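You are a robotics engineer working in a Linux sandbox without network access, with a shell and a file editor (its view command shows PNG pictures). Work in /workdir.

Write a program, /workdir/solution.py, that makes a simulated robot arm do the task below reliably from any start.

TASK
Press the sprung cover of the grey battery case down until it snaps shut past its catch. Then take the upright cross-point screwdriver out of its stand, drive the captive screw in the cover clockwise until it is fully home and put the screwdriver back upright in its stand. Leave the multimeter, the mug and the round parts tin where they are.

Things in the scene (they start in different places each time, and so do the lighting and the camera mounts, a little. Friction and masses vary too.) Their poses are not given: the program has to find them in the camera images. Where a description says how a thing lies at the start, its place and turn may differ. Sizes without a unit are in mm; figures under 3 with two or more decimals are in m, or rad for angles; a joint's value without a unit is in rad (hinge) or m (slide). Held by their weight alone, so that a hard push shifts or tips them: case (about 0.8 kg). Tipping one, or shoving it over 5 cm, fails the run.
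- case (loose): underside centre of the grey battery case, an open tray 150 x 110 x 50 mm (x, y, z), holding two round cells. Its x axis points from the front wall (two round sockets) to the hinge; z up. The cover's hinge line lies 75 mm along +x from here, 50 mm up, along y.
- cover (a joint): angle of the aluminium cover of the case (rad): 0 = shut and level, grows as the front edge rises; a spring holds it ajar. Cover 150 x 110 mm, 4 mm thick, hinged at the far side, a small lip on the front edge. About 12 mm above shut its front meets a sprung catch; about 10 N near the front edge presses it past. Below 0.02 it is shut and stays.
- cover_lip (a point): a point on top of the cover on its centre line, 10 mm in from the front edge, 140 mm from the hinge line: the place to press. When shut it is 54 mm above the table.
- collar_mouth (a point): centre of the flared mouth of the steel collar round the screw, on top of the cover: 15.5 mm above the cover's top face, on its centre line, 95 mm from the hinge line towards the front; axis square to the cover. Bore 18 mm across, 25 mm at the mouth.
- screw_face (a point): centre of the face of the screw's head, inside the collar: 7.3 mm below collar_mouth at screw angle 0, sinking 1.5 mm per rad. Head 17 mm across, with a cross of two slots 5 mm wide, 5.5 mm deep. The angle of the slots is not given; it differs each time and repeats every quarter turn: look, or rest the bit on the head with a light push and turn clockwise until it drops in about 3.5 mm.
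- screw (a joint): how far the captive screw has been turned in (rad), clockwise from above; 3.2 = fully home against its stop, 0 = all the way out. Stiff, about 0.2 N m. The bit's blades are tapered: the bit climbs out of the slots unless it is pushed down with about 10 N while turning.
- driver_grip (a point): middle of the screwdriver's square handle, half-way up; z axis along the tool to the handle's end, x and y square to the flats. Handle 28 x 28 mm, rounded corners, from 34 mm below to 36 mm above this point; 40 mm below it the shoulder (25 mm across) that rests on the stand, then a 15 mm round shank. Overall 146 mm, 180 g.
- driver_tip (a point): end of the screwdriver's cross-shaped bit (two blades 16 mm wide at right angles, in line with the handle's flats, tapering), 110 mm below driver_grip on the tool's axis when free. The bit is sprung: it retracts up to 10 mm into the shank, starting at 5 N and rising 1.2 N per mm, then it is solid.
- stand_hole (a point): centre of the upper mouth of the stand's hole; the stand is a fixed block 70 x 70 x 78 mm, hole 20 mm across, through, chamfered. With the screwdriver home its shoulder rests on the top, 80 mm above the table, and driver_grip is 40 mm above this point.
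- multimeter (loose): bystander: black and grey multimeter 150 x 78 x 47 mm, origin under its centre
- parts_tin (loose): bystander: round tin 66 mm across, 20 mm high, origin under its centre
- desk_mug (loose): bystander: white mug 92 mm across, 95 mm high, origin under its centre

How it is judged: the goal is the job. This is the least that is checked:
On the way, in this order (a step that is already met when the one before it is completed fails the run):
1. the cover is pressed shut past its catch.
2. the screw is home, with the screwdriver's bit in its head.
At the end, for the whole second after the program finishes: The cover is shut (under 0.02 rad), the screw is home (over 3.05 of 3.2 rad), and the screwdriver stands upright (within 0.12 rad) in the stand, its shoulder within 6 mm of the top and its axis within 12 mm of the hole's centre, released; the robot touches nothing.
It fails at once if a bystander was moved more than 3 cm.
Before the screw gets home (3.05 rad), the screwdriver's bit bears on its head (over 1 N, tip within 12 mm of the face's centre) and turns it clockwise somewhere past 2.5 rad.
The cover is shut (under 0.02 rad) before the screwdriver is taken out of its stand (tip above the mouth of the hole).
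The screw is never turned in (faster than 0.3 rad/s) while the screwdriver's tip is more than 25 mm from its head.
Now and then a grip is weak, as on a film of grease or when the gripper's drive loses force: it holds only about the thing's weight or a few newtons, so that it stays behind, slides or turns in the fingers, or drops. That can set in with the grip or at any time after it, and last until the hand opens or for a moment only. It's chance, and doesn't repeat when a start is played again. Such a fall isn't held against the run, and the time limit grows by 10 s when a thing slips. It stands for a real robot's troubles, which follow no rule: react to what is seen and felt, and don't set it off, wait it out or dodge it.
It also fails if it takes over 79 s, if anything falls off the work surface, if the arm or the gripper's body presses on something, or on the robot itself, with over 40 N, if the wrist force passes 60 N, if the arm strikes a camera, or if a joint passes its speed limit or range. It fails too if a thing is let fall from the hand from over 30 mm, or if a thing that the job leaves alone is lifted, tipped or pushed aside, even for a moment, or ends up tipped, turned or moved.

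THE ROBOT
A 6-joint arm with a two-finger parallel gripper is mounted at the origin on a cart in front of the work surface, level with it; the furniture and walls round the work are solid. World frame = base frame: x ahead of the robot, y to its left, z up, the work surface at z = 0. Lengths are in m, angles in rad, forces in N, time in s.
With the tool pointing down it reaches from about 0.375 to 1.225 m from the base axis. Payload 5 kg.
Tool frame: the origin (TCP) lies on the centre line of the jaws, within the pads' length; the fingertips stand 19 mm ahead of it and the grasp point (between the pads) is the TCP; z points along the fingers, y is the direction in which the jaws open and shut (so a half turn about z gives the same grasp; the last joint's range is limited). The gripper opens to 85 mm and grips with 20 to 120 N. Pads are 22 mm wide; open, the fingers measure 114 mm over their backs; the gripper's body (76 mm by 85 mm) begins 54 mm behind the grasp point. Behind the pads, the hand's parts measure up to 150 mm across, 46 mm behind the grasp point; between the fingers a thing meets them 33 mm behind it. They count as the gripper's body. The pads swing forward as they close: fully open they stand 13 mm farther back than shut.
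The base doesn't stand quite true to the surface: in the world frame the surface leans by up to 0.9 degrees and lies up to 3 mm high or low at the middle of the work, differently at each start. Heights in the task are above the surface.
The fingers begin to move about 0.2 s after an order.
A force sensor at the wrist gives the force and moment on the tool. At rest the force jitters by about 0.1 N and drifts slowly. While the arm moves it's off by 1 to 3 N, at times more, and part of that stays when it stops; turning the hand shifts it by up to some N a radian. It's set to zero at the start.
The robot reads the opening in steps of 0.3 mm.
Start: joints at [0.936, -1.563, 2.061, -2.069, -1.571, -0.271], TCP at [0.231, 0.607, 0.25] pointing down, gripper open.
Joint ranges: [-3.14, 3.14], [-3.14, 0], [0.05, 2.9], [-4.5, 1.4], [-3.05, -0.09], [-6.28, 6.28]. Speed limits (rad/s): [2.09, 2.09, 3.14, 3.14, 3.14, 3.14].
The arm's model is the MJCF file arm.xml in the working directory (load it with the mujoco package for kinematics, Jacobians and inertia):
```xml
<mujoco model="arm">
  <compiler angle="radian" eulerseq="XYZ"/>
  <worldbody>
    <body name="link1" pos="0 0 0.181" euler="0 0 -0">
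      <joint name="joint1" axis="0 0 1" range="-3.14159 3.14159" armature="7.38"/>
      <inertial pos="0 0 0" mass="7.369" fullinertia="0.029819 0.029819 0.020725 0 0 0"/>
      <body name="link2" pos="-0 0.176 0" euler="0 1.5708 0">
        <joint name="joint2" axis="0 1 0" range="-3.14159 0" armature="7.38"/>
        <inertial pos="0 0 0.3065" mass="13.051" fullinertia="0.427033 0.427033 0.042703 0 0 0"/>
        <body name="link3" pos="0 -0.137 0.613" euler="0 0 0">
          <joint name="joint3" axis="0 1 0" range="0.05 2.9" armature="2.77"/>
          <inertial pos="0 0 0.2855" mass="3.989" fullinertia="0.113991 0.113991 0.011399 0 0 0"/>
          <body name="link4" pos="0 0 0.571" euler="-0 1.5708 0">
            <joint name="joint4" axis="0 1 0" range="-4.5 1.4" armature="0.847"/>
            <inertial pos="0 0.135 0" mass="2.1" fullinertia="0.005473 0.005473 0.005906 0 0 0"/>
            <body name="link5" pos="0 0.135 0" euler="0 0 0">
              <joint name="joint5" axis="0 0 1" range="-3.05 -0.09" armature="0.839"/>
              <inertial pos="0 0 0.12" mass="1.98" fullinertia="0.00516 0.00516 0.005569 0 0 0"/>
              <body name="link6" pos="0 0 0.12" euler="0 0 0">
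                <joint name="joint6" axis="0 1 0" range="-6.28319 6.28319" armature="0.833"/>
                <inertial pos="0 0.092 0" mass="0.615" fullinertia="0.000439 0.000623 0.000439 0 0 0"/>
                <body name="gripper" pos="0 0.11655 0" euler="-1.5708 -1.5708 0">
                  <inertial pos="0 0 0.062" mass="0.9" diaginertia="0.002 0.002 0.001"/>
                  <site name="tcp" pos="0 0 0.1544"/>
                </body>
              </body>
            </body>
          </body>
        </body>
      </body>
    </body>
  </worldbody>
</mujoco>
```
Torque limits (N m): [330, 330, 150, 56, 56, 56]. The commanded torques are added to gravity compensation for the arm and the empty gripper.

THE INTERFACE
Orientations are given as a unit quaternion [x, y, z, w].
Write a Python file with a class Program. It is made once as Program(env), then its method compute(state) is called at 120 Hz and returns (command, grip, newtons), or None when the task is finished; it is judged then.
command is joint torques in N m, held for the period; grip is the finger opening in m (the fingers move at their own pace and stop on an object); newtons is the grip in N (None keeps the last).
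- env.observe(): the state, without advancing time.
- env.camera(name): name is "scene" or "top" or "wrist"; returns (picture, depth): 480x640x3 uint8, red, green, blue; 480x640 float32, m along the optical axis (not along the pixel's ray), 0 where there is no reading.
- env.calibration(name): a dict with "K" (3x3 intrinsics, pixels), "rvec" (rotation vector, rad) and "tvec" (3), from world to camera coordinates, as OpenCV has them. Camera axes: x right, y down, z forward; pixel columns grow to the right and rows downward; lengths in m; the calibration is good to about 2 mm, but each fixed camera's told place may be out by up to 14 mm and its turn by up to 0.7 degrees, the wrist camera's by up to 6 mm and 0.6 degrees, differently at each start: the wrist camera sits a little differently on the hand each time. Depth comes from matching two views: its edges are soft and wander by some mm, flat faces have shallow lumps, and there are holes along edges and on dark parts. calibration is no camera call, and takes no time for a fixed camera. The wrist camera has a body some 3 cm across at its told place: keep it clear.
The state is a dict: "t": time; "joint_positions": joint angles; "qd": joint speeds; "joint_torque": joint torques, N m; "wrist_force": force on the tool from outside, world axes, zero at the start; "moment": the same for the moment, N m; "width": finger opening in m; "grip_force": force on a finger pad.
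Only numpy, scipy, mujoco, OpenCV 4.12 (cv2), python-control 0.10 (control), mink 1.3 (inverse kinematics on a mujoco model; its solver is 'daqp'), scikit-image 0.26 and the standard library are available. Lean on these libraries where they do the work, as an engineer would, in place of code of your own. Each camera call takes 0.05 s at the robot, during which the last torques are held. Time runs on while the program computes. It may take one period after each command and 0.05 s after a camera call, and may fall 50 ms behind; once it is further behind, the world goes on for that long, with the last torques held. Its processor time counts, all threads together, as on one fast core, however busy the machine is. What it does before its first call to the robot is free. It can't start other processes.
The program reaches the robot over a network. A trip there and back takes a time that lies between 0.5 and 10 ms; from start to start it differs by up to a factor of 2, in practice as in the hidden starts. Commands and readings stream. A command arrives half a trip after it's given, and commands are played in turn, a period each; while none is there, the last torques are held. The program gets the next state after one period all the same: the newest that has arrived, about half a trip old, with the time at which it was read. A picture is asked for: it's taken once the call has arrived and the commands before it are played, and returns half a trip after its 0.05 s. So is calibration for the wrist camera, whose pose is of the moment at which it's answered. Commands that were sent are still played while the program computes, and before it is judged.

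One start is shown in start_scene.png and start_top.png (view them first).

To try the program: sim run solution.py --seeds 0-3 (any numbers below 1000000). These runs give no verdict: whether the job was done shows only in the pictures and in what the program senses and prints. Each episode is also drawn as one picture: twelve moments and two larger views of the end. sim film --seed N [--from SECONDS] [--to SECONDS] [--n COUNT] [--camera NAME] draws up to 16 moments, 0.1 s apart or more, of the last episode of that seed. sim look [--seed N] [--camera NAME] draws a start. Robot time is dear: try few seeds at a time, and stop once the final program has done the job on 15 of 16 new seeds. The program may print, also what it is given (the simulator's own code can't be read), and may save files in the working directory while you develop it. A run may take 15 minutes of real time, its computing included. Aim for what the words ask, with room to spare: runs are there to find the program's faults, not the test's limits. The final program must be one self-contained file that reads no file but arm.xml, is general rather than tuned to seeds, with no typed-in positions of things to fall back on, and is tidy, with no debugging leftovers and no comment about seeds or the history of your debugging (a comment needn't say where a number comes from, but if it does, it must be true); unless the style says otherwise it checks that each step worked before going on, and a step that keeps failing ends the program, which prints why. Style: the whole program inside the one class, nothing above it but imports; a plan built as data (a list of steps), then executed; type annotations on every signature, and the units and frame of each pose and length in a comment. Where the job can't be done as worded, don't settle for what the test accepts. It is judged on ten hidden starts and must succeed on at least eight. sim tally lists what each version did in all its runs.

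View /workdir/start_scene.png

View /workdir/start_top.png

```bash
cd /workdir; ls -la; cat arm.xml; sim --help; sim run --help; sim film --help; sim look --help; nproc; python -V
```

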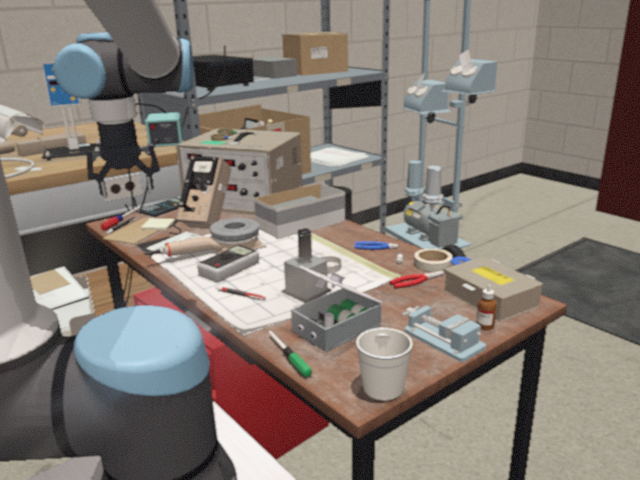

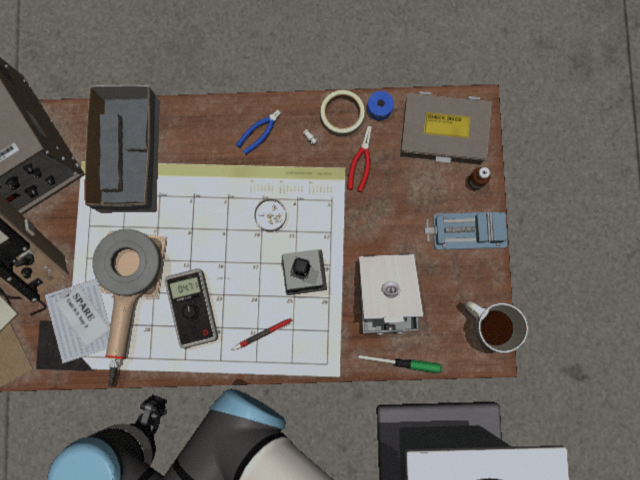

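```text
total 996
drwxr-xr-x  3 agent agent   4096 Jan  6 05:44 .
drwxr-xr-x 23 root  root    4096 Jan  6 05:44 ..
-rw-r--r--  1 agent agent   1916 Jan  1  1970 arm.xml
drwxr-xr-x  2 agent agent   4096 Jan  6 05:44 pics
-rw-r--r--  1 agent agent 517580 Jan  1  1970 start_scene.png
-rw-r--r--  1 agent agent 479264 Jan  1  1970 start_top.png
<mujoco model="arm">
  <compiler angle="radian" eulerseq="XYZ"/>
  <worldbody>
    <body name="link1" pos="0 0 0.181" euler="0 0 -0">
      <joint name="joint1" axis="0 0 1" range="-3.14159 3.14159" armature="7.38"/>
      <inertial pos="0 0 0" mass="7.369" fullinertia="0.029819 0.029819 0.020725 0 0 0"/>
      <body name="link2" pos="-0 0.176 0" euler="0 1.5708 0">
        <joint name="joint2" axis="0 1 0" range="-3.14159 0" armature="7.38"/>
        <inertial pos="0 0 0.3065" mass="13.051" fullinertia="0.427033 0.427033 0.042703 0 0 0"/>
        <body name="link3" pos="0 -0.137 0.613" euler="0 0 0">
          <joint name="joint3" axis="0 1 0" range="0.05 2.9" armature="2.77"/>
          <inertial pos="0 0 0.2855" mass="3.989" fullinertia="0.113991 0.113991 0.011399 0 0 0"/>
          <body name="link4" pos="0 0 0.571" euler="-0 1.5708 0">
            <joint name="joint4" axis="0 1 0" range="-4.5 1.4" armature="0.847"/>
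            <inertial pos="0 0.135 0" mass="2.1" fullinertia="0.005473 0.005473 0.005906 0 0 0"/>
            <body name="link5" pos="0 0.135 0" euler="0 0 0">
              <joint name="joint5" axis="0 0 1" range="-3.05 -0.09" armature="0.839"/>
              <inertial pos="0 0 0.12" mass="1.98" fullinertia="0.00516 0.00516 0.005569 0 0 0"/>
              <body name="link6" pos="0 0 0.12" euler="0 0 0">
                <joint name="joint6" axis="0 1 0" range="-6.28319 6.28319" armature="0.833"/>
                <inertial pos="0 0.092 0" mass="0.615" fullinertia="0.000439 0.000623 0.000439 0 0 0"/>
                <body name="gripper" pos="0 0.11655 0" euler="-1.5708 -1.5708 0">
                  <inertial pos="0 0 0.062" mass="0.9" diaginertia="0.002 0.002 0.001"/>
                  <site name="tcp" pos="0 0 0.1544"/>
                </body>
              </body>
            </body>
          </body>
        </body>
      </body>
    </body>
  </worldbody>
</mujoco>usage: sim [-h] {run,look,film,tally} ...

positional arguments:
  {run,look,film,tally}

options:
  -h, --help            show this help message and exit
usage: sim run [-h] [--seeds SEEDS] [--film] program

positional arguments:
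  program

options:
  -h, --help     show this help message and exit
  --seeds SEEDS
  --film
usage: sim film [-h] [--seed SEED] [--from START] [--to STOP] [--n N]
                [--camera CAMERA]

options:
  -h, --help       show this help message and exit
  --seed SEED
  --from START
  --to STOP
  --n N
  --camera CAMERA
usage: sim look [-h] [--seed SEED] [--camera CAMERA]

options:
  -h, --help       show this help message and exit
  --seed SEED
  --camera CAMERA
4
Python 3.13.15
```

```bash
cd /workdir; for s in 1 2 3 4 5 6; do sim look --seed $s --camera top; done; sim look --seed 1 --camera wrist; sim look --seed 1; ls pics; sim tally
```

```text
picture: /workdir/pics/look_1.png
picture: /workdir/pics/look_2.png
picture: /workdir/pics/look_3.png
picture: /workdir/pics/look_4.png
picture: /workdir/pics/look_5.png
picture: /workdir/pics/look_6.png
picture: /workdir/pics/look_7.png
picture: /workdir/pics/look_8.png
look_1.png
look_2.png
look_3.png
look_4.png
look_5.png
look_6.png
look_7.png
look_8.png
no runs yet
```

```bash
cd /workdir; python -c "
import cv2,numpy as np
I=[cv2.imread(f'pics/look_{i}.png') for i in range(1,9)]
print([i.shape for i in I])
I=[cv2.resize(i,(640,480)) for i in I]
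cv2.imwrite('m.png',np.vstack([np.hstack(I[i:i+2]) for i in (0,2,4,6)]))"
```

View /workdir/m.png

```text
[(480, 640, 3), (480, 640, 3), (480, 640, 3), (480, 640, 3), (480, 640, 3), (480, 640, 3), (480, 640, 3), (480, 640, 3)]
```

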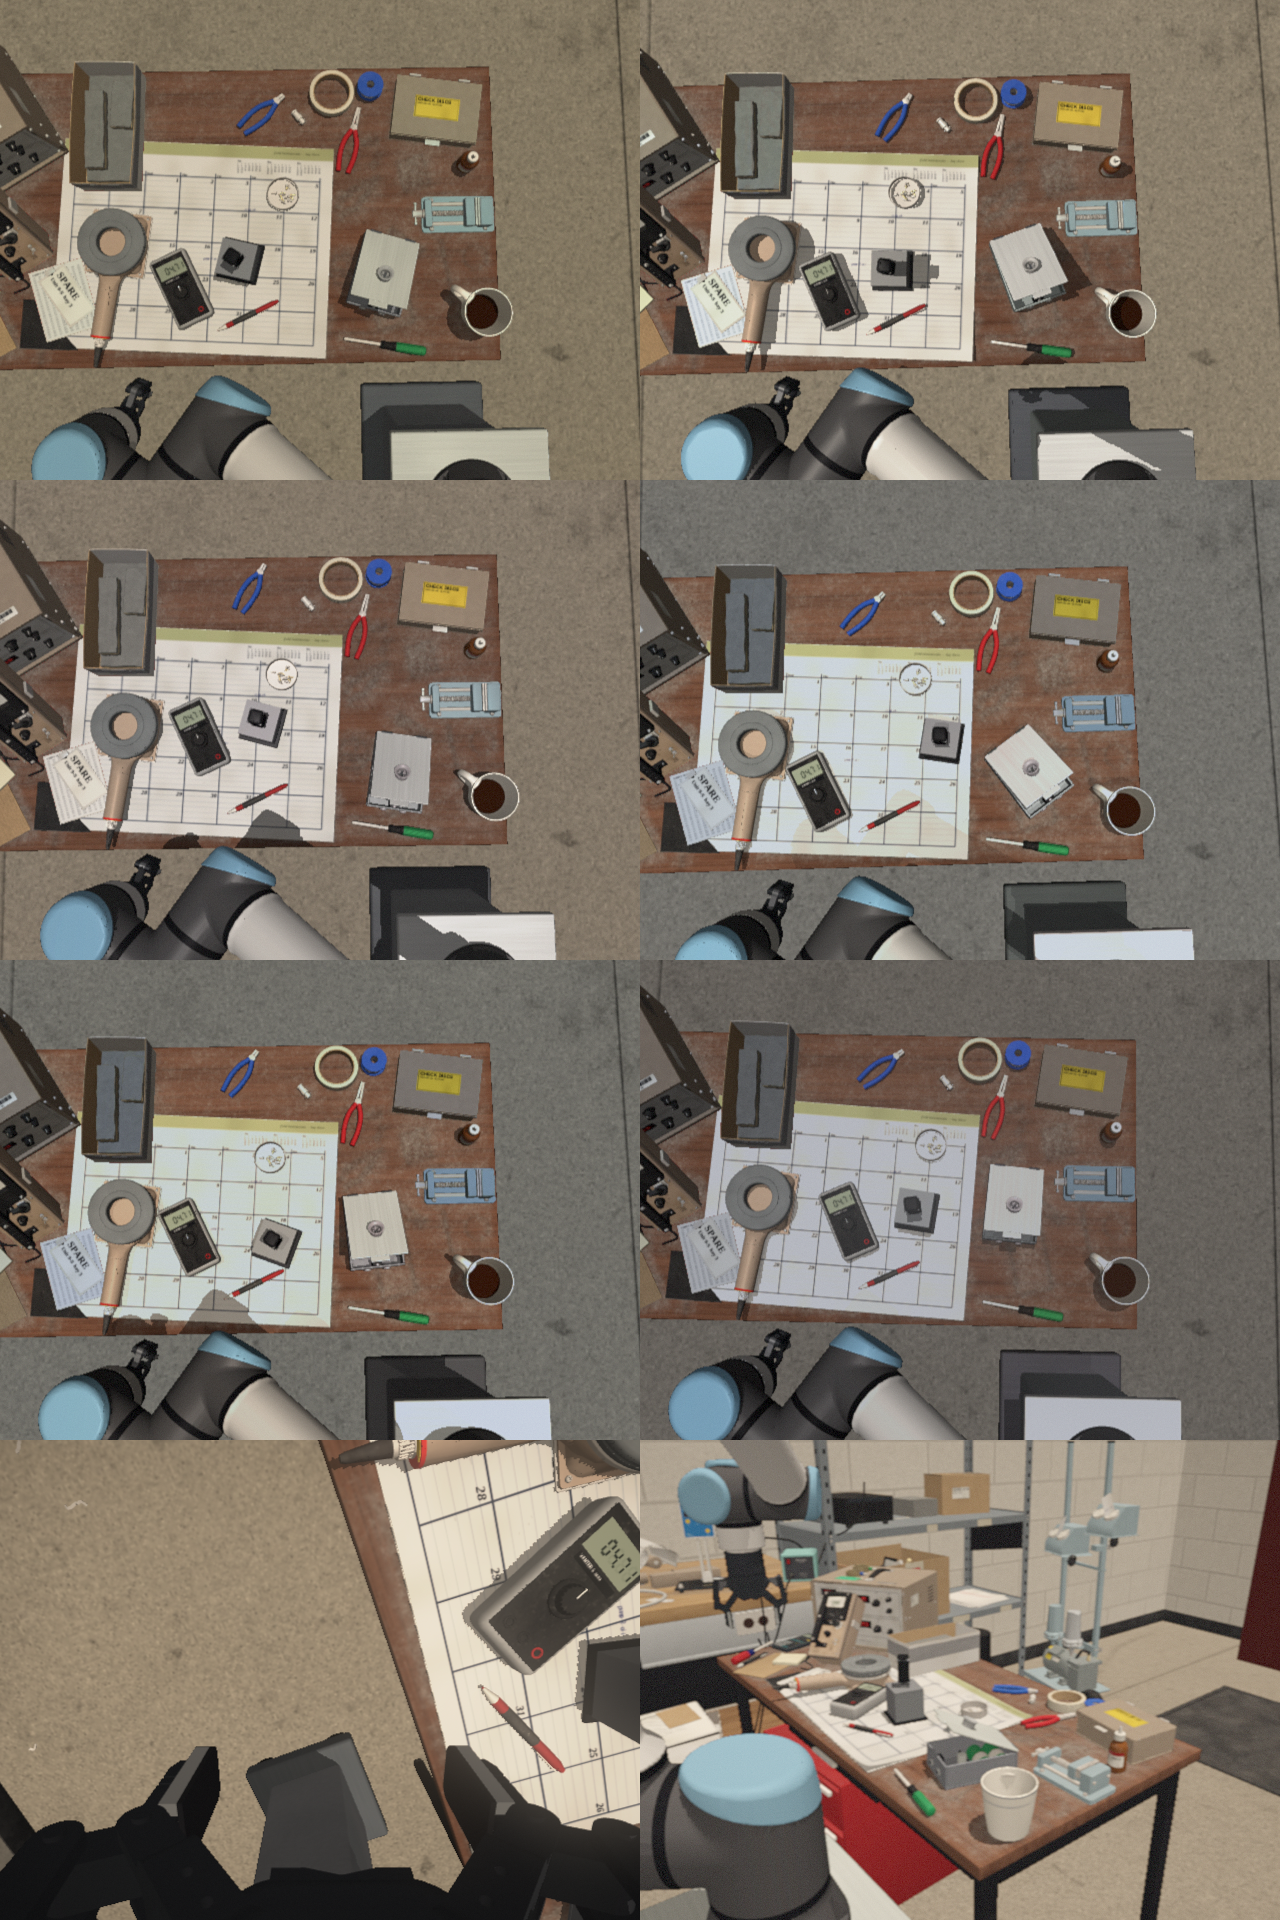

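```bash
cd /workdir; mkdir -p dev data; cat > dev/cap.py <<'E'
import numpy as np, pickle, time, os
class Program:
    def __init__(s, env):
        s.env=env; s.n=0
    def compute(s, st):
        s.n+=1
        if s.n==1:
            d={'st':st}
            for c in ('top','scene','wrist'):
                d[c]=(s.env.calibration(c),)+tuple(s.env.camera(c))
            k=len(os.listdir('/workdir/data'))
            pickle.dump(d,open(f'/workdir/data/start{k}.pk','wb'))
            print(st, {c:d[c][0] for c in ('top','scene','wrist')}, s.env.observe())
        if s.n>3: return None
        return np.zeros(6),0.085,None
E
sim run dev/cap.py --seeds 0-5 | cut -c1-2500 | head -70; ls data
```

```text
seed 0: ran (1.47 s)
  peaks (forces smoothed over 0.04 s; joint_speed as a share of its limit): {'wrist_N': 0.37, 'joint_speed': 0.0}
  printed:
    {'t': 0.0, 'joint_positions': array([ 0.93597694, -1.56292478,  2.06208054, -2.06851139, -1.57079924,
           -0.2710604 ]), 'qd': array([ 5.90111943e-04, -3.40124257e-04, -1.19044820e-03, -4.96088793e-04,
           -9.82289645e-04, -3.83999852e-05]), 'joint_torque': array([-6.31792444e-03, -4.26521142e+01, -4.12913745e+01, -4.10778096e+00,
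           -1.28614560e-02,  3.58768490e-03]), 'wrist_force': array([0., 0., 0.]), 'moment': array([-5.34848325e-05, -7.52548680e-04,  4.55224523e-04]), 'grip_force': 0.0, 'width': 0.08552599999999999} {'top': {'K': array([[685.90857389,   0.        , 324.650214  ],
           [  0.        , 685.90857389, 243.89356455],
           [  0.        ,   0.        ,   1.        ]]), 'rvec': array([ 2.16079521, -2.16815502,  0.10555045]), 'tvec': array([0.31167446, 0.56440729, 1.3641758 ])}, 'scene': {'K': array([[596.8318121 ,   0.        , 324.95700812],
           [  0.        , 596.8318121 , 251.48965967],
           [  0.        ,   0.        ,   1.        ]]), 'rvec': array([ 1.85535006, -0.68320735,  0.40412202]), 'tvec': array([-0.23592745,  0.31965009,  0.825034  ])}, 'wrist': {'K': array([[382.76282448,   0.        , 319.15223861],
           [  0.        , 382.76282448, 232.74387961],
           [  0.        ,   0.        ,   1.        ]]), 'rvec': array([-2.80312527,  0.51555605,  0.07705855]), 'tvec': array([0.0096889 , 0.58469795, 0.56820026])}} {'t': 0.15, 'joint_positions': array([ 0.93599545, -1.56290381,  2.06205464, -2.06850801, -1.57080212,
           -0.27099656]), 'qd': array([ 0.00046106,  0.00013609,  0.00077611, -0.00072567, -0.00023264,
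            0.00035188]), 'joint_torque': array([-1.29604619e-03, -4.26699745e+01, -4.12950055e+01, -4.10809592e+00,
           -1.08572247e-02, -1.25669947e-02]), 'wrist_force': array([-0.00720847,  0.05921496, -0.03974863]), 'moment': array([ 0.00890601, -0.01048992, -0.00392391]), 'grip_force': 0.0, 'width': 0.08552599999999999}
seed 1: ran (1.47 s)
  peaks (forces smoothed over 0.04 s; joint_speed as a share of its limit): {'wrist_N': 0.38, 'joint_speed': 0.0}
  printed:
    {'t': 0.0, 'joint_positions': array([ 0.93601126, -1.56290887,  2.06204778, -2.06853734, -1.57079062,
           -0.2709859 ]), 'qd': array([-2.22383908e-04,  2.31263931e-04, -1.01545158e-03, -5.22033707e-05,
            1.27643248e-03,  9.85943399e-04]), 'joint_torque': array([-6.78158860e-01, -4.15733953e+01, -4.16117209e+01, -4.13625310e+00,
           -1.15279045e-02,  8.49444808e-03]), 'wrist_force': array([0., 0., 0.]), 'moment': array([0.00872247, 0.00581464, 0.00328672]), 'grip_force': 0.0, 'width': 0.08552599999999999} {'top': {'K': array([[685.90857389,   0.        , 324.650214  ],
           [  0.        , 685.90857389, 243.89356455],
           [  0.        ,   0.        ,   1.        ]]), 'rvec': array([ 2.16653685, -2.20795676,  0.07646435]), 'tvec': array([0.31244897, 0.51625282, 1.37372725])}, 'scene': {'K': array([[596.8318121 ,   0.        , 324.95700812],
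           [  0.        , 596.8318121 , 251.48965967],
           [  0.        ,   0.        ,   1.        ]]), 'rvec': array([ 1.87952947, -0.6646679 ,  0.4229731 ]), 'tvec': array([-0.25300829,  0.32483077,  0.79770539])}, 'wrist': {'K': array([[382.76282448,   0.        , 319.15223861],
           [  0.        , 382.76282448, 232.74387961],
           [  0.        ,   0.        ,   1.        ]]), 'rvec': array([-2.80312798,  0.51554833,  0.07705782]), 'tvec': array([0.00968842, 0.58469146, 0.56820684])}} {'t': 0.15, 'joint_positions': array([ 0.93599016, -1.56290678,  2.06201516, -2.06849186, -1.57081999,
           -0.27098085]), 'qd': array([ 6.99457651e-05,  5.87215033e-04, -4.51533426e-04, -6.63878823e-04,
           -4.14040906e-05,  7.45409759e-05]), 'joint_torque': array([-6.93360839e-01, -4.15921846e+01, -4.16204207e+01, -4.12161361e+00,
           -1.58380644e-02,  1.28186278e-03]), 'wrist_force': array([ 0.05586736,  0.01118565, -0.00797552]), 'moment': array([0.00380821, 0.0006243 , 0.00335   ]), 'grip_force': 0.0, 'width': 0.08552599999999999}
seed 2: ran (1.48 s)
  peaks (forces smoothed over 0.04 s; joint_speed as a share of its limit): {'wrist_N': 0.38, 'joint_speed': 0.0}
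  printed:
    {'t': 0.0, 'joint_positions': array([ 0.93604161, -1.56289571,  2.06205775, -2.06851453, -1.57082211,
           -0.27096318]), 'qd': array([-0.00036803, -0.00050211,  0.00072932,  0.00041812,  0.00070773,
           -0.00090168]), 'joint_torque': array([ 1.54141575e-01, -4.29226206e+01, -4.12139076e+01, -4.10064667e+00,
           -9.78473118e-03, -6.47446239e-03]), 'wrist_force': array([0., 0., 0.]), 'moment': array([-0.0001339 ,  0.00126718,  0.00095558]), 'grip_force': 0.0, 'width': 0.08552599999999999} {'top': {'K': array([[685.90857389,   0.        , 324.650214  ],
           [  0.        , 685.90857389, 243.89356455],
           [  0.        ,   0.        ,   1.        ]]), 'rvec': array([ 2.12371826, -2.19178077,  0.09828598]), 'tvec': array([0.3167471 , 0.54220805, 1.38505109])}, 'scene': {'K': array([[596.8318121 ,   0.        , 324.95700812],
           [  0.        , 596.8318121 , 251.48965967],
           [  0.        ,   0.        ,   1.        ]]), 'rvec': array([ 1.87093213, -0.65122343,  0.43277947]), 'tvec': array([-0.2412653 ,  0.30300017,  0.82319835])}, 'wrist': {'K': array([[382.76282448,   0.        , 319.15223861],
           [  0.        , 382.76282448, 232.74387961],
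           [  0.        ,   0.        ,   1.        ]]), 'rvec': array([-2.80312482,  0.51555842,  0.07705899]), 'tvec': array([0.00969384, 0.58468998, 0.56820855])}} {'t': 0.1583, 'joint_positions': array([ 0.93595545, -1.56292257,  2.06202455, -2.0685425 , -1.57082943,
           -0.27099402]), 'qd': array([-3.92631511e-04,  1.46322599e-03, -1.66622091e-04, -5.57311920e-04,
           -7.43049111e-05, -5.93537414e-04]), 'joint_torque': array([ 1.41133296e-01, -4.29428387e+01, -4.12214351e+01, -4.11266777e+00,
           -1.85310071e-02,  1.43902104e-02]), 'wrist_force': array([-0.09604682,  0.04140109,  0.035772  ]), 'moment': array([ 0.00254868,  0.001933  , -0.00701013]), 'grip_force': 0.0, 'width': 0.08552599999999999}
seed 3: ran (1.47 s)
  peaks (forces smoothed over 0.04 s; joint_speed as a share of its limit): {'wrist_N': 0.39, 'joint_speed': 0.0}
  printed:
    {'t': 0.0, 'joint_positions': array([ 0.9360083 , -1.56289913,  2.0620285 , -2.06851819, -1.57075534,
           -0.27100071]), 'qd': array([-0.00056109,  0.00061006,  0.00011053,  0.00064715, -0.00023551,
           -0.0006277 ]), 'joint_torque': array([ 7.95626168e-01, -4.31102220e+01, -4.11600407e+01, -4.08528572e+00,
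            2.22054009e-02, -1.37430992e-03]), 'wrist_force': array([0., 0., 0.]), 'moment': array([-0.00686671,  0.00107552,  0.00523467]), 'grip_force': 0.0, 'width': 0.08552599999999999} {'top': {'K': array([[685.90857389,   0.        , 324.650214  ],
           [  0.        , 685.90857389, 243.89356455],
           [  0.        ,   0.        ,   1.        ]]), 'rvec': array([ 2.15364014, -2.18036396,  0.10844433]), 'tvec': array([0.29705256, 0.53730944, 1.38170637])}, 'scene': {'K': array([[596.8318121 ,   0.        , 324.95700812],
           [  0.        , 596.8318121 , 251.48965967],
           [  0.        ,   0.        ,   1.        ]]), 'rvec': array([ 1.8872487 , -0.60210512,  0.45687382]), 'tvec': array([-0.2428282 ,  0.30018255,  0.80875632])}, 'wrist': {'K': array([[382.76282448,   0.        , 319.15223861],
           [  0.        , 382.76282448, 232.74387961],
           [  0.        ,   0.        ,   1.        ]]), 'rvec': array([-2.80312305,  0.51556597,  0.07705755]), 'tvec': array([0.00968932, 0.58469554, 0.56820465])}} {'t': 0.15, 'joint_positions': array([ 0.93599462, -1.56289883,  2.06198721, -2.06854194, -1.57080608,
           -0.27101189]), 'qd': array([-0.00018942,  0.00096309, -0.00155139, -0.00048275,  0.00020834,
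           -0.00038751]), 'joint_torque': array([ 8.02718524e-01, -4.30966879e+01, -4.11631946e+01, -4.08595721e+00,
            1.67716783e-02,  1.08174644e-02]), 'wrist_force': array([ 0.01592941, -0.01160004, -0.06974236]), 'moment': array([ 0.00365619, -0.00732896,  0.00126497]), 'grip_force': 0.0, 'width': 0.08552599999999999}
seed 4: ran (1.47 s)
  peaks (forces smoothed over 0.04 s; joint_speed as a share of its limit): {'wrist_N': 0.37, 'joint_speed': 0.0}
  printed:
    {'t': 0.0, 'joint_positions': array([ 0.93601618, -1.56290724,  2.06205765, -2.06849268, -1.57078522,
           -0.27100271]), 'qd': array([-0.00012236,  0.00030327, -0.00034763, -0.0005283 , -0.00054342,
            0.00024043]), 'joint_torque': array([-4.94382925e-01, -4.16429580e+01, -4.16053963e+01, -4.13279588e+00,
start0.pk
start1.pk
start2.pk
start3.pk
start4.pk
start5.pk
```

```bash
cd /workdir; cat > dev/a.py <<'E'
import numpy as np, pickle, cv2, mujoco
np.set_printoptions(precision=4,suppress=True)
m=mujoco.MjModel.from_xml_path('arm.xml'); dd=mujoco.MjData(m)
ims=[]
for k in range(6):
    d=pickle.load(open(f'data/start{k}.pk','rb'))
    dd.qpos[:]=d['st']['joint_positions']; mujoco.mj_forward(m,dd)
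    p=dd.site_xpos[0]; Rt=dd.site_xmat[0].reshape(3,3)
    for c in ('top','scene','wrist'):
        cal,im,z=d[c]; R=cv2.Rodrigues(cal['rvec'])[0]; o=-R.T@cal['tvec']
        if k<2: print(c,o)
        if c=='wrist' and k==0: print('tcp',p,Rt,'cam in tool',Rt.T@(o-p),Rt.T@R.T, dd.qfrc_bias)
        if c=='top':
            v,u=np.mgrid[:480,:640]; K=cal['K']
            P=np.stack([(u-K[0,2])/K[0,0]*z,(v-K[1,2])/K[1,1]*z,z],-1)@R+o
            h=cv2.applyColorMap(np.clip((P[...,2]+.02)/.2*255,0,255).astype(np.uint8),cv2.COLORMAP_TURBO); h[z==0]=0
            ims.append(cv2.resize(h[140:380,180:540],None,fx=2,fy=2,interpolation=cv2.INTER_NEAREST))
            if k==0: print(P[268,300],P[290,390],P[330,500],P[375,515],P[90,495])
cv2.imwrite('m.png',np.vstack([np.hstack(ims[i:i+2]) for i in (0,2,4)]))
E
python dev/a.py
```

View /workdir/m.png

```text
top [0.3959 0.287  1.4307]
[0.4938 0.3425 0.0014] [0.4423 0.1645 0.0968] [ 0.3611 -0.0614  0.0344] [ 0.2018 -0.2971 -0.7441] [0.3959 0.287  1.4307]
scene [-0.2051 -0.6438  0.5888]
wrist [0.2489 0.6807 0.3734]
tcp [0.231  0.6071 0.2495] [[ 0.3558  0.9346 -0.0009]
 [ 0.9346 -0.3558 -0.0011]
 [-0.0014 -0.0004 -1.    ]] cam in tool [ 0.0751 -0.0095 -0.124 ] [[-0.     -0.9571 -0.2898]
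 [ 1.     -0.0001  0.0001]
 [-0.0002 -0.2898  0.9571]] [  0.     -42.2027 -41.4373  -4.1113   0.0001   0.    ]
top [0.3991 0.2781 1.4409]
scene [-0.21   -0.6609  0.5889]
wrist [0.2489 0.6807 0.3734]
```

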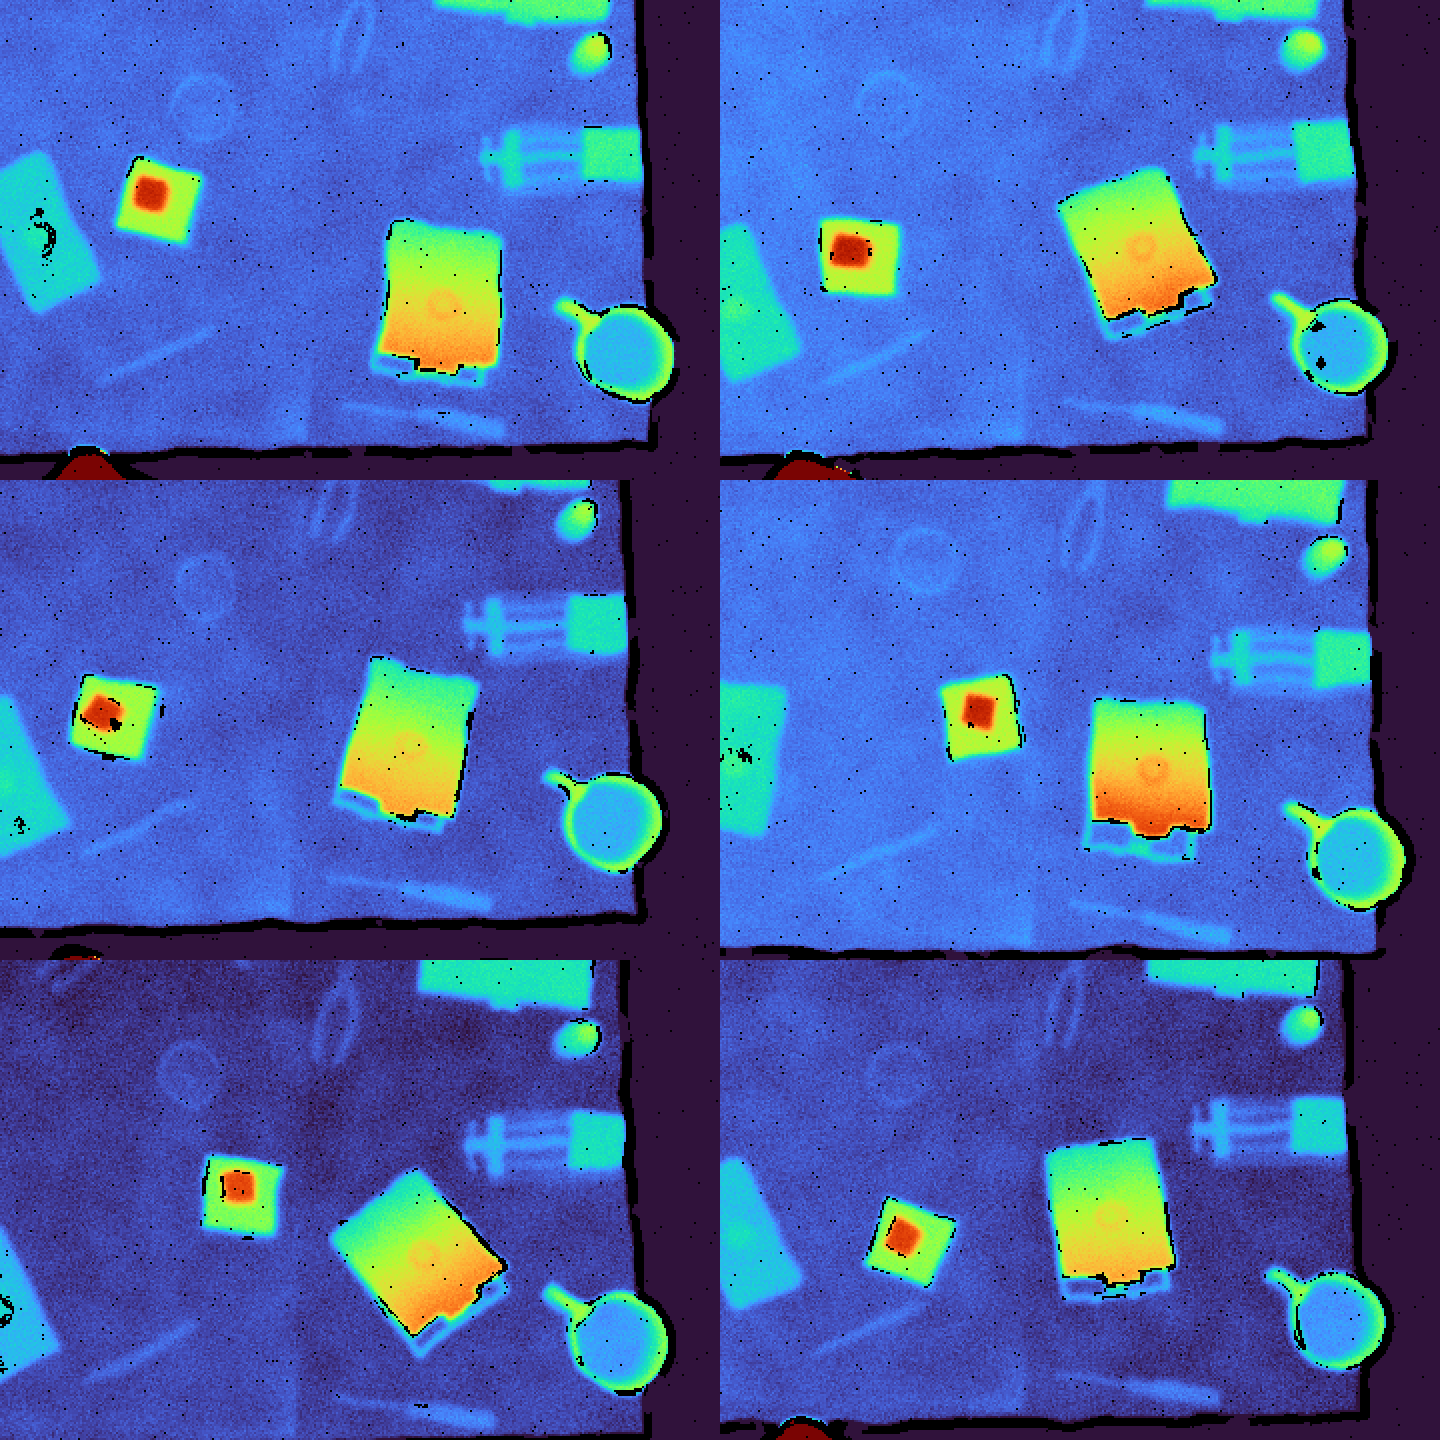

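```bash
cd /workdir; cat > dev/explore.py <<'E'
import numpy as np, pickle, os, cv2, mujoco
from scipy.spatial.transform import Rotation as Rot
from scipy import ndimage
class Program:
    DT=1/120
    def __init__(s, env):
        s.env=env; s.m=mujoco.MjModel.from_xml_path('arm.xml'); s.m.opt.gravity[:]=0; s.d=mujoco.MjData(s.m)
        s.gen=s.run(); s.grip=0.085; s.N=60; s.I=np.zeros(6); s.log=[]; s.pics={}; s.ref=None
        s.v=np.zeros(6); s.a=np.zeros(6)
    def compute(s, st):
        s.st=st; m,d=s.m,s.d
        d.qpos[:]=st['joint_positions']; d.qvel[:]=st['qd']; mujoco.mj_forward(m,d)
        s.p=d.site_xpos[0].copy(); s.R=d.site_xmat[0].reshape(3,3).copy()
        J=np.zeros((6,6)); mujoco.mj_jacSite(m,d,J[:3],J[3:],0)
        if s.ref is None: s.ref=[s.p.copy(),s.R.copy()]
        try: next(s.gen)
        except StopIteration:
            k=len([f for f in os.listdir('/workdir/data') if f.startswith('ex')])
            pickle.dump((s.log,s.pics),open(f'/workdir/data/ex{k}.pk','wb')); return None
        e=np.r_[s.ref[0]-s.p,Rot.from_matrix(s.ref[1]@s.R.T).as_rotvec()]
        eq=np.linalg.solve(J,e); vq=np.linalg.solve(J,s.v); aq=np.linalg.solve(J,s.a)
        M=np.zeros((6,6)); mujoco.mj_fullM(m,d,M) if False else None
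        w=22
        s.I+=eq*s.DT
        acc=aq+w*w*eq+1.6*w*(vq-st['qd'])+w*w*4*s.I
        tau=np.zeros(6); mujoco.mj_mulM(m,d,tau,acc); tau+=d.qfrc_bias
        s.log.append(dict(st,e=e,tau=tau,p=s.p,R=s.R,vq=vq,aq=aq))
        return tau,s.grip,s.N
    def down(s,yaw):
        c,n=np.cos(yaw),np.sin(yaw); return np.array([[c,n,0],[n,-c,0],[0,0,-1.]])
    def move(s,p,R,T,rv=None):
        p0,R0=s.ref[0].copy(),s.ref[1].copy()
        if rv is None: rv=Rot.from_matrix(R@R0.T).as_rotvec()
        D=np.r_[p-p0,rv]; n=int(T/s.DT)
        for i in range(1,n+1):
            u=i/n; f=u**3*(10-15*u+6*u*u)
            s.v=D*30*u*u*(1-u)**2/T; s.a=D*60*u*(1-u)*(1-2*u)/T/T
            s.ref=[p0+f*D[:3],Rot.from_rotvec(f*rv).as_matrix()@R0]; yield
    def wait(s,T):
        for i in range(int(T/s.DT)): yield
    def snap(s,name,c='wrist'):
        cal=s.env.calibration(c); im,z=s.env.camera(c); s.pics[name]=(cal,im,z,s.p,s.R,s.st['t'])
        K=cal['K']; R=cv2.Rodrigues(cal['rvec'])[0]; o=-R.T@cal['tvec']; v,u=np.mgrid[:480,:640]
        return np.stack([(u-K[0,2])/K[0,0]*z,(v-K[1,2])/K[1,1]*z,z],-1)@R+o,z>0
    def run(s):
        P,ok=s.snap('top','top')
        ok&=(P[...,0]>.33)&(P[...,0]<.7)&(P[...,1]>0.03)&(P[...,1]<.5)
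        L,n=ndimage.label(ndimage.binary_opening(ok&(P[...,2]>.06)&(P[...,2]<.2),iterations=2))
        B=sorted([P[L==i] for i in range(1,n+1)],key=len)[::-1]
        cov=B[0]; drv=B[1][B[1][:,2]>B[1][:,2].max()-.02].mean(0)
        c=cov.mean(0); nn=np.linalg.svd(cov-c,full_matrices=False)[2][2]; nn*=np.sign(nn[2]); yaw=np.arctan2(nn[1],nn[0])
        print(c,yaw,np.arccos(nn[2]),drv)
        y0=np.arctan2(s.R[1,0],s.R[0,0])
        yield from s.move(np.r_[drv[:2],.23],s.down(np.pi/2),1.8); yield from s.wait(.3); s.snap('d0')
        yield from s.move(np.r_[drv[:2],.23],None,2.2,np.array([0,0,-np.pi])); yield from s.wait(.3); s.snap('d1')
        yield from s.move(np.r_[c[:2],.22],s.down(yaw-np.pi/2),1.5); yield from s.wait(.3); s.snap('c0')
        yield from s.move(np.r_[c[:2],.22],s.down(yaw),1.3); yield from s.wait(.3); s.snap('c1')
E
sim run dev/explore.py --seeds 0-1
cat > dev/b.py <<'E'
import numpy as np, pickle, cv2,sys
np.set_printoptions(precision=4,suppress=True,linewidth=150)
log,pics=pickle.load(open(sys.argv[1],'rb'))
rows=[]
for k,(cal,im,z,p,Rt,t) in pics.items():
    if k=='top':continue
    R=cv2.Rodrigues(cal['rvec'])[0]; o=-R.T@cal['tvec'];v,u=np.mgrid[:480,:640]; K=cal['K']
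    P=np.stack([(u-K[0,2])/K[0,0]*z,(v-K[1,2])/K[1,1]*z,z],-1)@R+o
    h=cv2.applyColorMap(np.clip((P[...,2]+.02)/.2*255,0,255).astype(np.uint8),cv2.COLORMAP_TURBO); h[z==0]=0
    rows.append(np.hstack([im[...,::-1],h])); print(k,Rt.T@(o-p))
cv2.imwrite('m.png',np.vstack(rows))
for l in log[::15]: print(round(l['t'],2),l['e']*1e3,l['wrist_force'].round(1),l['tau'].round(1))
E
python dev/b.py data/ex0.pk; python -c "import matplotlib"
```

View /workdir/m.png

```text
seed 0: ran (9.56 s)
  peaks (forces smoothed over 0.04 s; joint_speed as a share of its limit): {'wrist_N': 1.1, 'joint_speed': 0.85}
  printed:
    [0.47942133 0.17612682 0.10581999] -0.0476046932228006 0.6039124982907906 [0.531254   0.33760017 0.15762869]
seed 1: ran (9.56 s)
  peaks (forces smoothed over 0.04 s; joint_speed as a share of its limit): {'wrist_N': 1.11, 'joint_speed': 0.85}
  printed:
    [0.45421492 0.19321023 0.09299   ] -0.2795976596617766 0.47206892923959015 [0.49374273 0.47538357 0.15272667]
seed 0 drawn, picture: /workdir/pics/film_8_0.png
seed 1 drawn, picture: /workdir/pics/film_8_1.png
2 run
d0 [ 0.0751 -0.0095 -0.124 ]
d1 [ 0.0751 -0.0095 -0.1239]
c0 [ 0.0751 -0.0095 -0.124 ]
c1 [ 0.0751 -0.0095 -0.124 ]
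0.0 [ 0.0003 -0.0003 -0.      0.     -0.      0.0004] [0. 0. 0.] [-0.8  0.1  0.3  0.   0.  -0.1]
0.17 [ 0.0528 -0.04    0.0182  0.0233 -0.042  -0.0334] [-0.8  0.8  0.2] [-7.5 -2.   1.1 -0.1 -0.1 -1. ]
0.3 [ 0.0109 -0.0184 -0.0419 -0.026   0.0818  0.0171] [-1.3  0.6  0.3] [-11.   -2.5   1.8  -0.   -0.1  -1.5]
0.42 [ 0.1045  0.0111 -0.0042  0.0451  0.0273  0.1115] [-1.7  0.8  0.4] [-13.2  -1.7   1.6   0.   -0.2  -1.8]
0.55 [0.1795 0.0297 0.0337 0.0814 0.0028 0.0972] [-1.3  1.2 -0.9] [-13.4  -1.4   0.6  -0.1  -0.1  -1.8]
0.68 [ 0.25    0.0401 -0.0119 -0.0325  0.0641  0.2026] [-2.4  1.1  0.1] [-11.9   1.7   0.   -0.1  -0.1  -1.6]
0.8 [ 0.256   0.1103 -0.0339  0.0099  0.0696  0.2155] [-1.6  0.7 -0.6] [-8.6  3.9 -0.9 -0.1 -0.1 -1.2]
0.93 [ 0.1944  0.1818  0.0067  0.0589 -0.0506  0.1963] [-1.2 -0.  -0.9] [-4.   5.2 -1.7 -0.1  0.  -0.6]
1.05 [ 0.1012  0.1368 -0.0144 -0.0102  0.0046  0.009 ] [-1.   0.2  0.1] [ 0.9  3.9 -1.5 -0.   0.   0.1]
1.18 [-0.0464  0.1022  0.0313  0.0213 -0.0102 -0.0304] [-0.9 -0.7 -0.1] [ 5.1  2.1 -1.1 -0.   0.1  0.6]
1.3 [-0.1762  0.0311  0.015  -0.0361 -0.0194 -0.0049] [-1.9 -0.4 -0.3] [ 8.8 -1.3 -0.   0.1  0.1  0.9]
1.43 [-0.2051 -0.0611  0.0276 -0.0567 -0.0335 -0.1391] [-0.9 -0.6 -1. ] [ 9.7 -3.1  0.7  0.1  0.1  1.2]
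1.55 [-0.2488 -0.0645 -0.0028 -0.016  -0.0014 -0.115 ] [-1.3 -0.2 -0.1] [ 9.6 -4.6  1.4  0.2  0.1  1.2]
1.68 [-0.1643 -0.0675 -0.0029 -0.0671 -0.0348 -0.1621] [-1.5 -0.2 -0.3] [ 7.1 -3.2  1.2  0.1  0.1  0.9]
1.8 [-0.1148 -0.0412 -0.0062 -0.0377 -0.0151 -0.219 ] [-1.7  0.1 -0.4] [ 2.1 -1.3  0.1  0.   0.   0.3]
1.93 [-0.0983  0.0315  0.0109 -0.0195 -0.0154 -0.1096] [-1.7  0.3 -0.4] [-0.  -0.6 -0.1 -0.  -0.  -0. ]
2.05 [-0.0491  0.0052 -0.0075 -0.0049  0.0147 -0.1313] [-1.8  0.2 -0.5] [-0.3  0.2 -0.1 -0.   0.  -0. ]
2.23 [-0.0911 -0.0027 -0.0382  0.0298  0.1656 -0.0405] [-1.9  0.5 -0.3] [-0.2  0.3  0.5  0.1  0.   0.5]
2.35 [-0.0395  0.0164 -0.0159  0.0007  0.0307 -0.0947] [-1.7  0.3 -0.5] [ 0.   0.1  0.1  0.  -0.   2. ]
2.48 [ 0.0257 -0.0114 -0.0084 -0.0581 -0.027  -0.222 ] [-1.9  0.3 -0.4] [-0.4  0.5 -0.  -0.  -0.   3. ]
2.6 [ 0.0233 -0.0018 -0.0114 -0.0242  0.0061 -0.4425] [-1.3 -0.  -0.2] [-0.1  0.5 -0.1 -0.  -0.   3.6]
2.73 [ 0.0252 -0.0078 -0.0048 -0.0155  0.0193 -0.6668] [-0.3  0.6 -0.8] [-0.6  0.3 -0.2 -0.  -0.   3.9]
2.85 [ 0.0068 -0.0247  0.     -0.0166  0.0057 -0.7338] [ 0.7 -0.6  0.1] [ 0.1 -0.2  0.2  0.1  0.   3.7]
2.98 [-0.0102 -0.0031  0.0034 -0.0508  0.016  -0.7765] [ 1.9 -0.6 -0.2] [ 0.5 -0.2 -0.3  0.   0.   3.4]
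3.1 [ 0.0215 -0.0146  0.0111 -0.0039  0.0073 -0.7573] [ 3.2 -0.9  0.1] [-0.3  0.3 -0.2  0.  -0.   2.8]
3.23 [ 0.0054  0.0101  0.0298  0.0126 -0.0563 -0.5553] [ 3.6 -3.8  0.3] [-0.2 -0.1 -0.2 -0.  -0.   1.9]
3.35 [-0.0195  0.0099 -0.0106  0.0008 -0.0117 -0.4107] [ 3.6 -5.4  0. ] [ 0.1 -0.5  0.1  0.  -0.   1. ]
3.48 [ 0.0037  0.0088 -0.0102 -0.0011  0.0048 -0.2116] [ 3.6 -5.9 -0.4] [-0.5 -0.2  0.  -0.  -0.   0. ]
3.6 [-0.0158  0.018   0.0049 -0.0027  0.0024  0.0694] [ 2.5 -7.5 -1. ] [ 0.1 -0.5 -0.1 -0.  -0.1 -0.9]
3.73 [-0.0106 -0.0141 -0.0215 -0.0273  0.0425  0.3068] [ 1.5 -8.5 -0.1] [-0.2  0.3  0.3  0.  -0.  -1.6]
3.85 [ 0.0307 -0.0345  0.0285 -0.0343 -0.0565  0.4775] [ 1.5 -9.2  0.1] [-0.4 -0.6 -0.3 -0.  -0.  -2.3]
3.98 [-0.0139 -0.0213 -0.0312 -0.055   0.077   0.641 ] [ 0.5 -9.4 -0.3] [-0.3  0.4  0.   0.  -0.1 -2.5]
4.1 [-0.0158  0.0124 -0.0077  0.0067  0.0248  0.8313] [ 0.2 -9.6 -0.2] [ 0.1 -0.2  0.3  0.  -0.  -2.4]
4.22 [ 0.0009 -0.0013 -0.0094 -0.0233  0.0113  0.793 ] [ 0.1 -9.6 -0.1] [ 0.4  0.1  0.  -0.  -0.  -1.8]
4.35 [-0.0184 -0.0072 -0.0156  0.0169  0.0449  0.6489] [-0.  -9.6 -0.3] [-0.2  0.2  0.2  0.   0.  -0.5]
4.47 [-0.023   0.0164 -0.0068  0.0123 -0.0219  0.6347] [ 0.  -9.4 -0.4] [ 0.5 -0.   0.3  0.   0.  -0. ]
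4.6 [ 0.0161 -0.0258 -0.0122  0.0149  0.0249  0.2361] [ 0.  -9.5 -0.4] [-0.5 -0.   0.  -0.   0.   0. ]
4.78 [ 0.0329 -0.012   0.0899  0.0821 -0.1009  0.0847] [-0.1 -9.5 -0.4] [-1.8 -2.   0.3  0.   0.  -0.1]
4.9 [ 0.002  -0.0259 -0.0251 -0.0009  0.0157  0.027 ] [ 0.2 -9.1 -0.1] [-4.6 -3.9  2.1 -0.  -0.1 -0.3]
5.03 [ 0.0184 -0.0373 -0.0154 -0.0078 -0.0437  0.0185] [ 0.2 -8.9 -0.2] [-6.3 -5.5  2.3 -0.  -0.1 -0.4]
5.15 [ 0.0331 -0.0288  0.015   0.0745 -0.0195  0.0919] [-0.9 -9.3 -0.5] [-6.3 -5.7  2.5  0.  -0.  -0.5]
5.28 [ 0.0331 -0.108  -0.0174  0.0526  0.0836  0.03  ] [-0.  -9.6 -0.2] [-5.7 -4.3  1.7  0.1 -0.  -0.5]
5.4 [ 0.0757 -0.1319  0.0579  0.054  -0.0401  0.0141] [-0.5 -8.9 -1. ] [-4.5 -2.8  1.   0.1  0.  -0.4]
5.53 [ 0.0622 -0.1114  0.0493  0.0101 -0.0108  0.0011] [-0.3 -9.9  0.5] [-2.  -0.5 -0.4  0.1 -0.  -0.2]
5.65 [ 0.0299 -0.0497  0.024  -0.0132 -0.0148  0.057 ] [-0.7 -9.8  0.4] [ 0.9  1.8 -1.  -0.   0.  -0. ]
5.78 [-0.0169  0.0094  0.0052  0.0609 -0.0104 -0.032 ] [ -0.4 -10.4  -0. ] [ 3.3  3.2 -1.4 -0.1  0.1  0.3]
5.9 [-0.0318  0.0735 -0.0299 -0.0051  0.0183 -0.0113] [ -0.5 -10.9   0.4] [ 6.1  4.2 -1.6 -0.1  0.1  0.5]
6.03 [-0.0511  0.0902 -0.0462 -0.0032  0.0476 -0.025 ] [-0.5 -9.7  0.1] [ 5.7  4.  -1.7 -0.1  0.1  0.5]
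6.15 [-0.0314  0.1234 -0.0054 -0.0383 -0.0295 -0.0061] [-0.4 -9.6 -0.2] [ 4.1  2.  -0.8 -0.1  0.   0.3]
6.28 [-0.0334  0.0755 -0.0246 -0.0404  0.0155 -0.0038] [-0.2 -9.4 -0.2] [-0.4 -0.1  0.   0.  -0.   0. ]
6.4 [ 0.0038  0.0639  0.0001 -0.0044  0.0011  0.0255] [-0.2 -9.4 -0.3] [-0.1  0.2 -0.1 -0.  -0.  -0. ]
6.53 [ 0.0112  0.0183 -0.0063 -0.0096 -0.0015  0.0273] [-0.2 -9.4 -0.2] [ 0.2 -0.4  0.2  0.  -0.   0. ]
6.71 [-0.0677  0.0281 -0.0653 -0.0124  0.1591  0.2227] [ 0.  -9.3 -0.1] [ 0.2 -0.5  0.1  0.   0.  -3.1]
6.83 [ 0.0324  0.016   0.0482  0.0199 -0.0985  0.3663] [ 0.2 -9.6  0. ] [ 0.4 -0.2 -0.1 -0.   0.  -4.8]
6.96 [ 0.0245 -0.0106  0.0137  0.0186 -0.0271  0.5316] [ 0.3 -9.5  0.2] [-0.4  0.4  0.4  0.   0.  -4.9]
7.08 [ 0.0033 -0.0027  0.0432  0.0046 -0.0664  0.8232] [ 1.8 -8.7  0.2] [-0.1 -0.1  0.3  0.  -0.  -3.8]
7.21 [-0.0004 -0.0213  0.0119 -0.0098 -0.047   0.8596] [ 2.5 -7.8  0. ] [-0.3 -0.2  0.  -0.  -0.  -2. ]
7.33 [-0.0053 -0.0015  0.0031  0.017  -0.0133  0.6636] [ 3.7 -7.1 -0.2] [ 0.4 -0.   0.1  0.  -0.   0.3]
7.46 [0.0037 0.0189 0.0063 0.0446 0.0339 0.2722] [ 3.8 -5.1  0. ] [ 0.2 -0.5  0.   0.   0.   2.3]
7.58 [ 0.0022  0.0087 -0.0031  0.0229  0.0125 -0.1864] [ 4.6 -4.7 -0.4] [ 0.3  0.3  0.  -0.   0.   3.7]
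7.71 [ 0.0118  0.009   0.0029 -0.0014 -0.0145 -0.6099] [ 3.9 -3.8 -0.3] [-0.2  0.1 -0.3 -0.   0.   3.7]
7.83 [-0.0265 -0.0015 -0.0326 -0.0538  0.0497 -0.8126] [ 4.  -3.8  0. ] [ 0.1  0.3 -0.2 -0.  -0.   1.8]
7.96 [-0.0078 -0.0075  0.0053  0.0247 -0.0078 -0.8808] [ 4.1 -3.9  0. ] [-0.2 -0.1 -0.   0.   0.   0. ]
8.08 [ 0.0068  0.011   0.0196  0.0394 -0.0345 -0.6694] [ 4.2 -3.9  0. ] [ 0.1 -0.4 -0.2 -0.  -0.   0. ]
```

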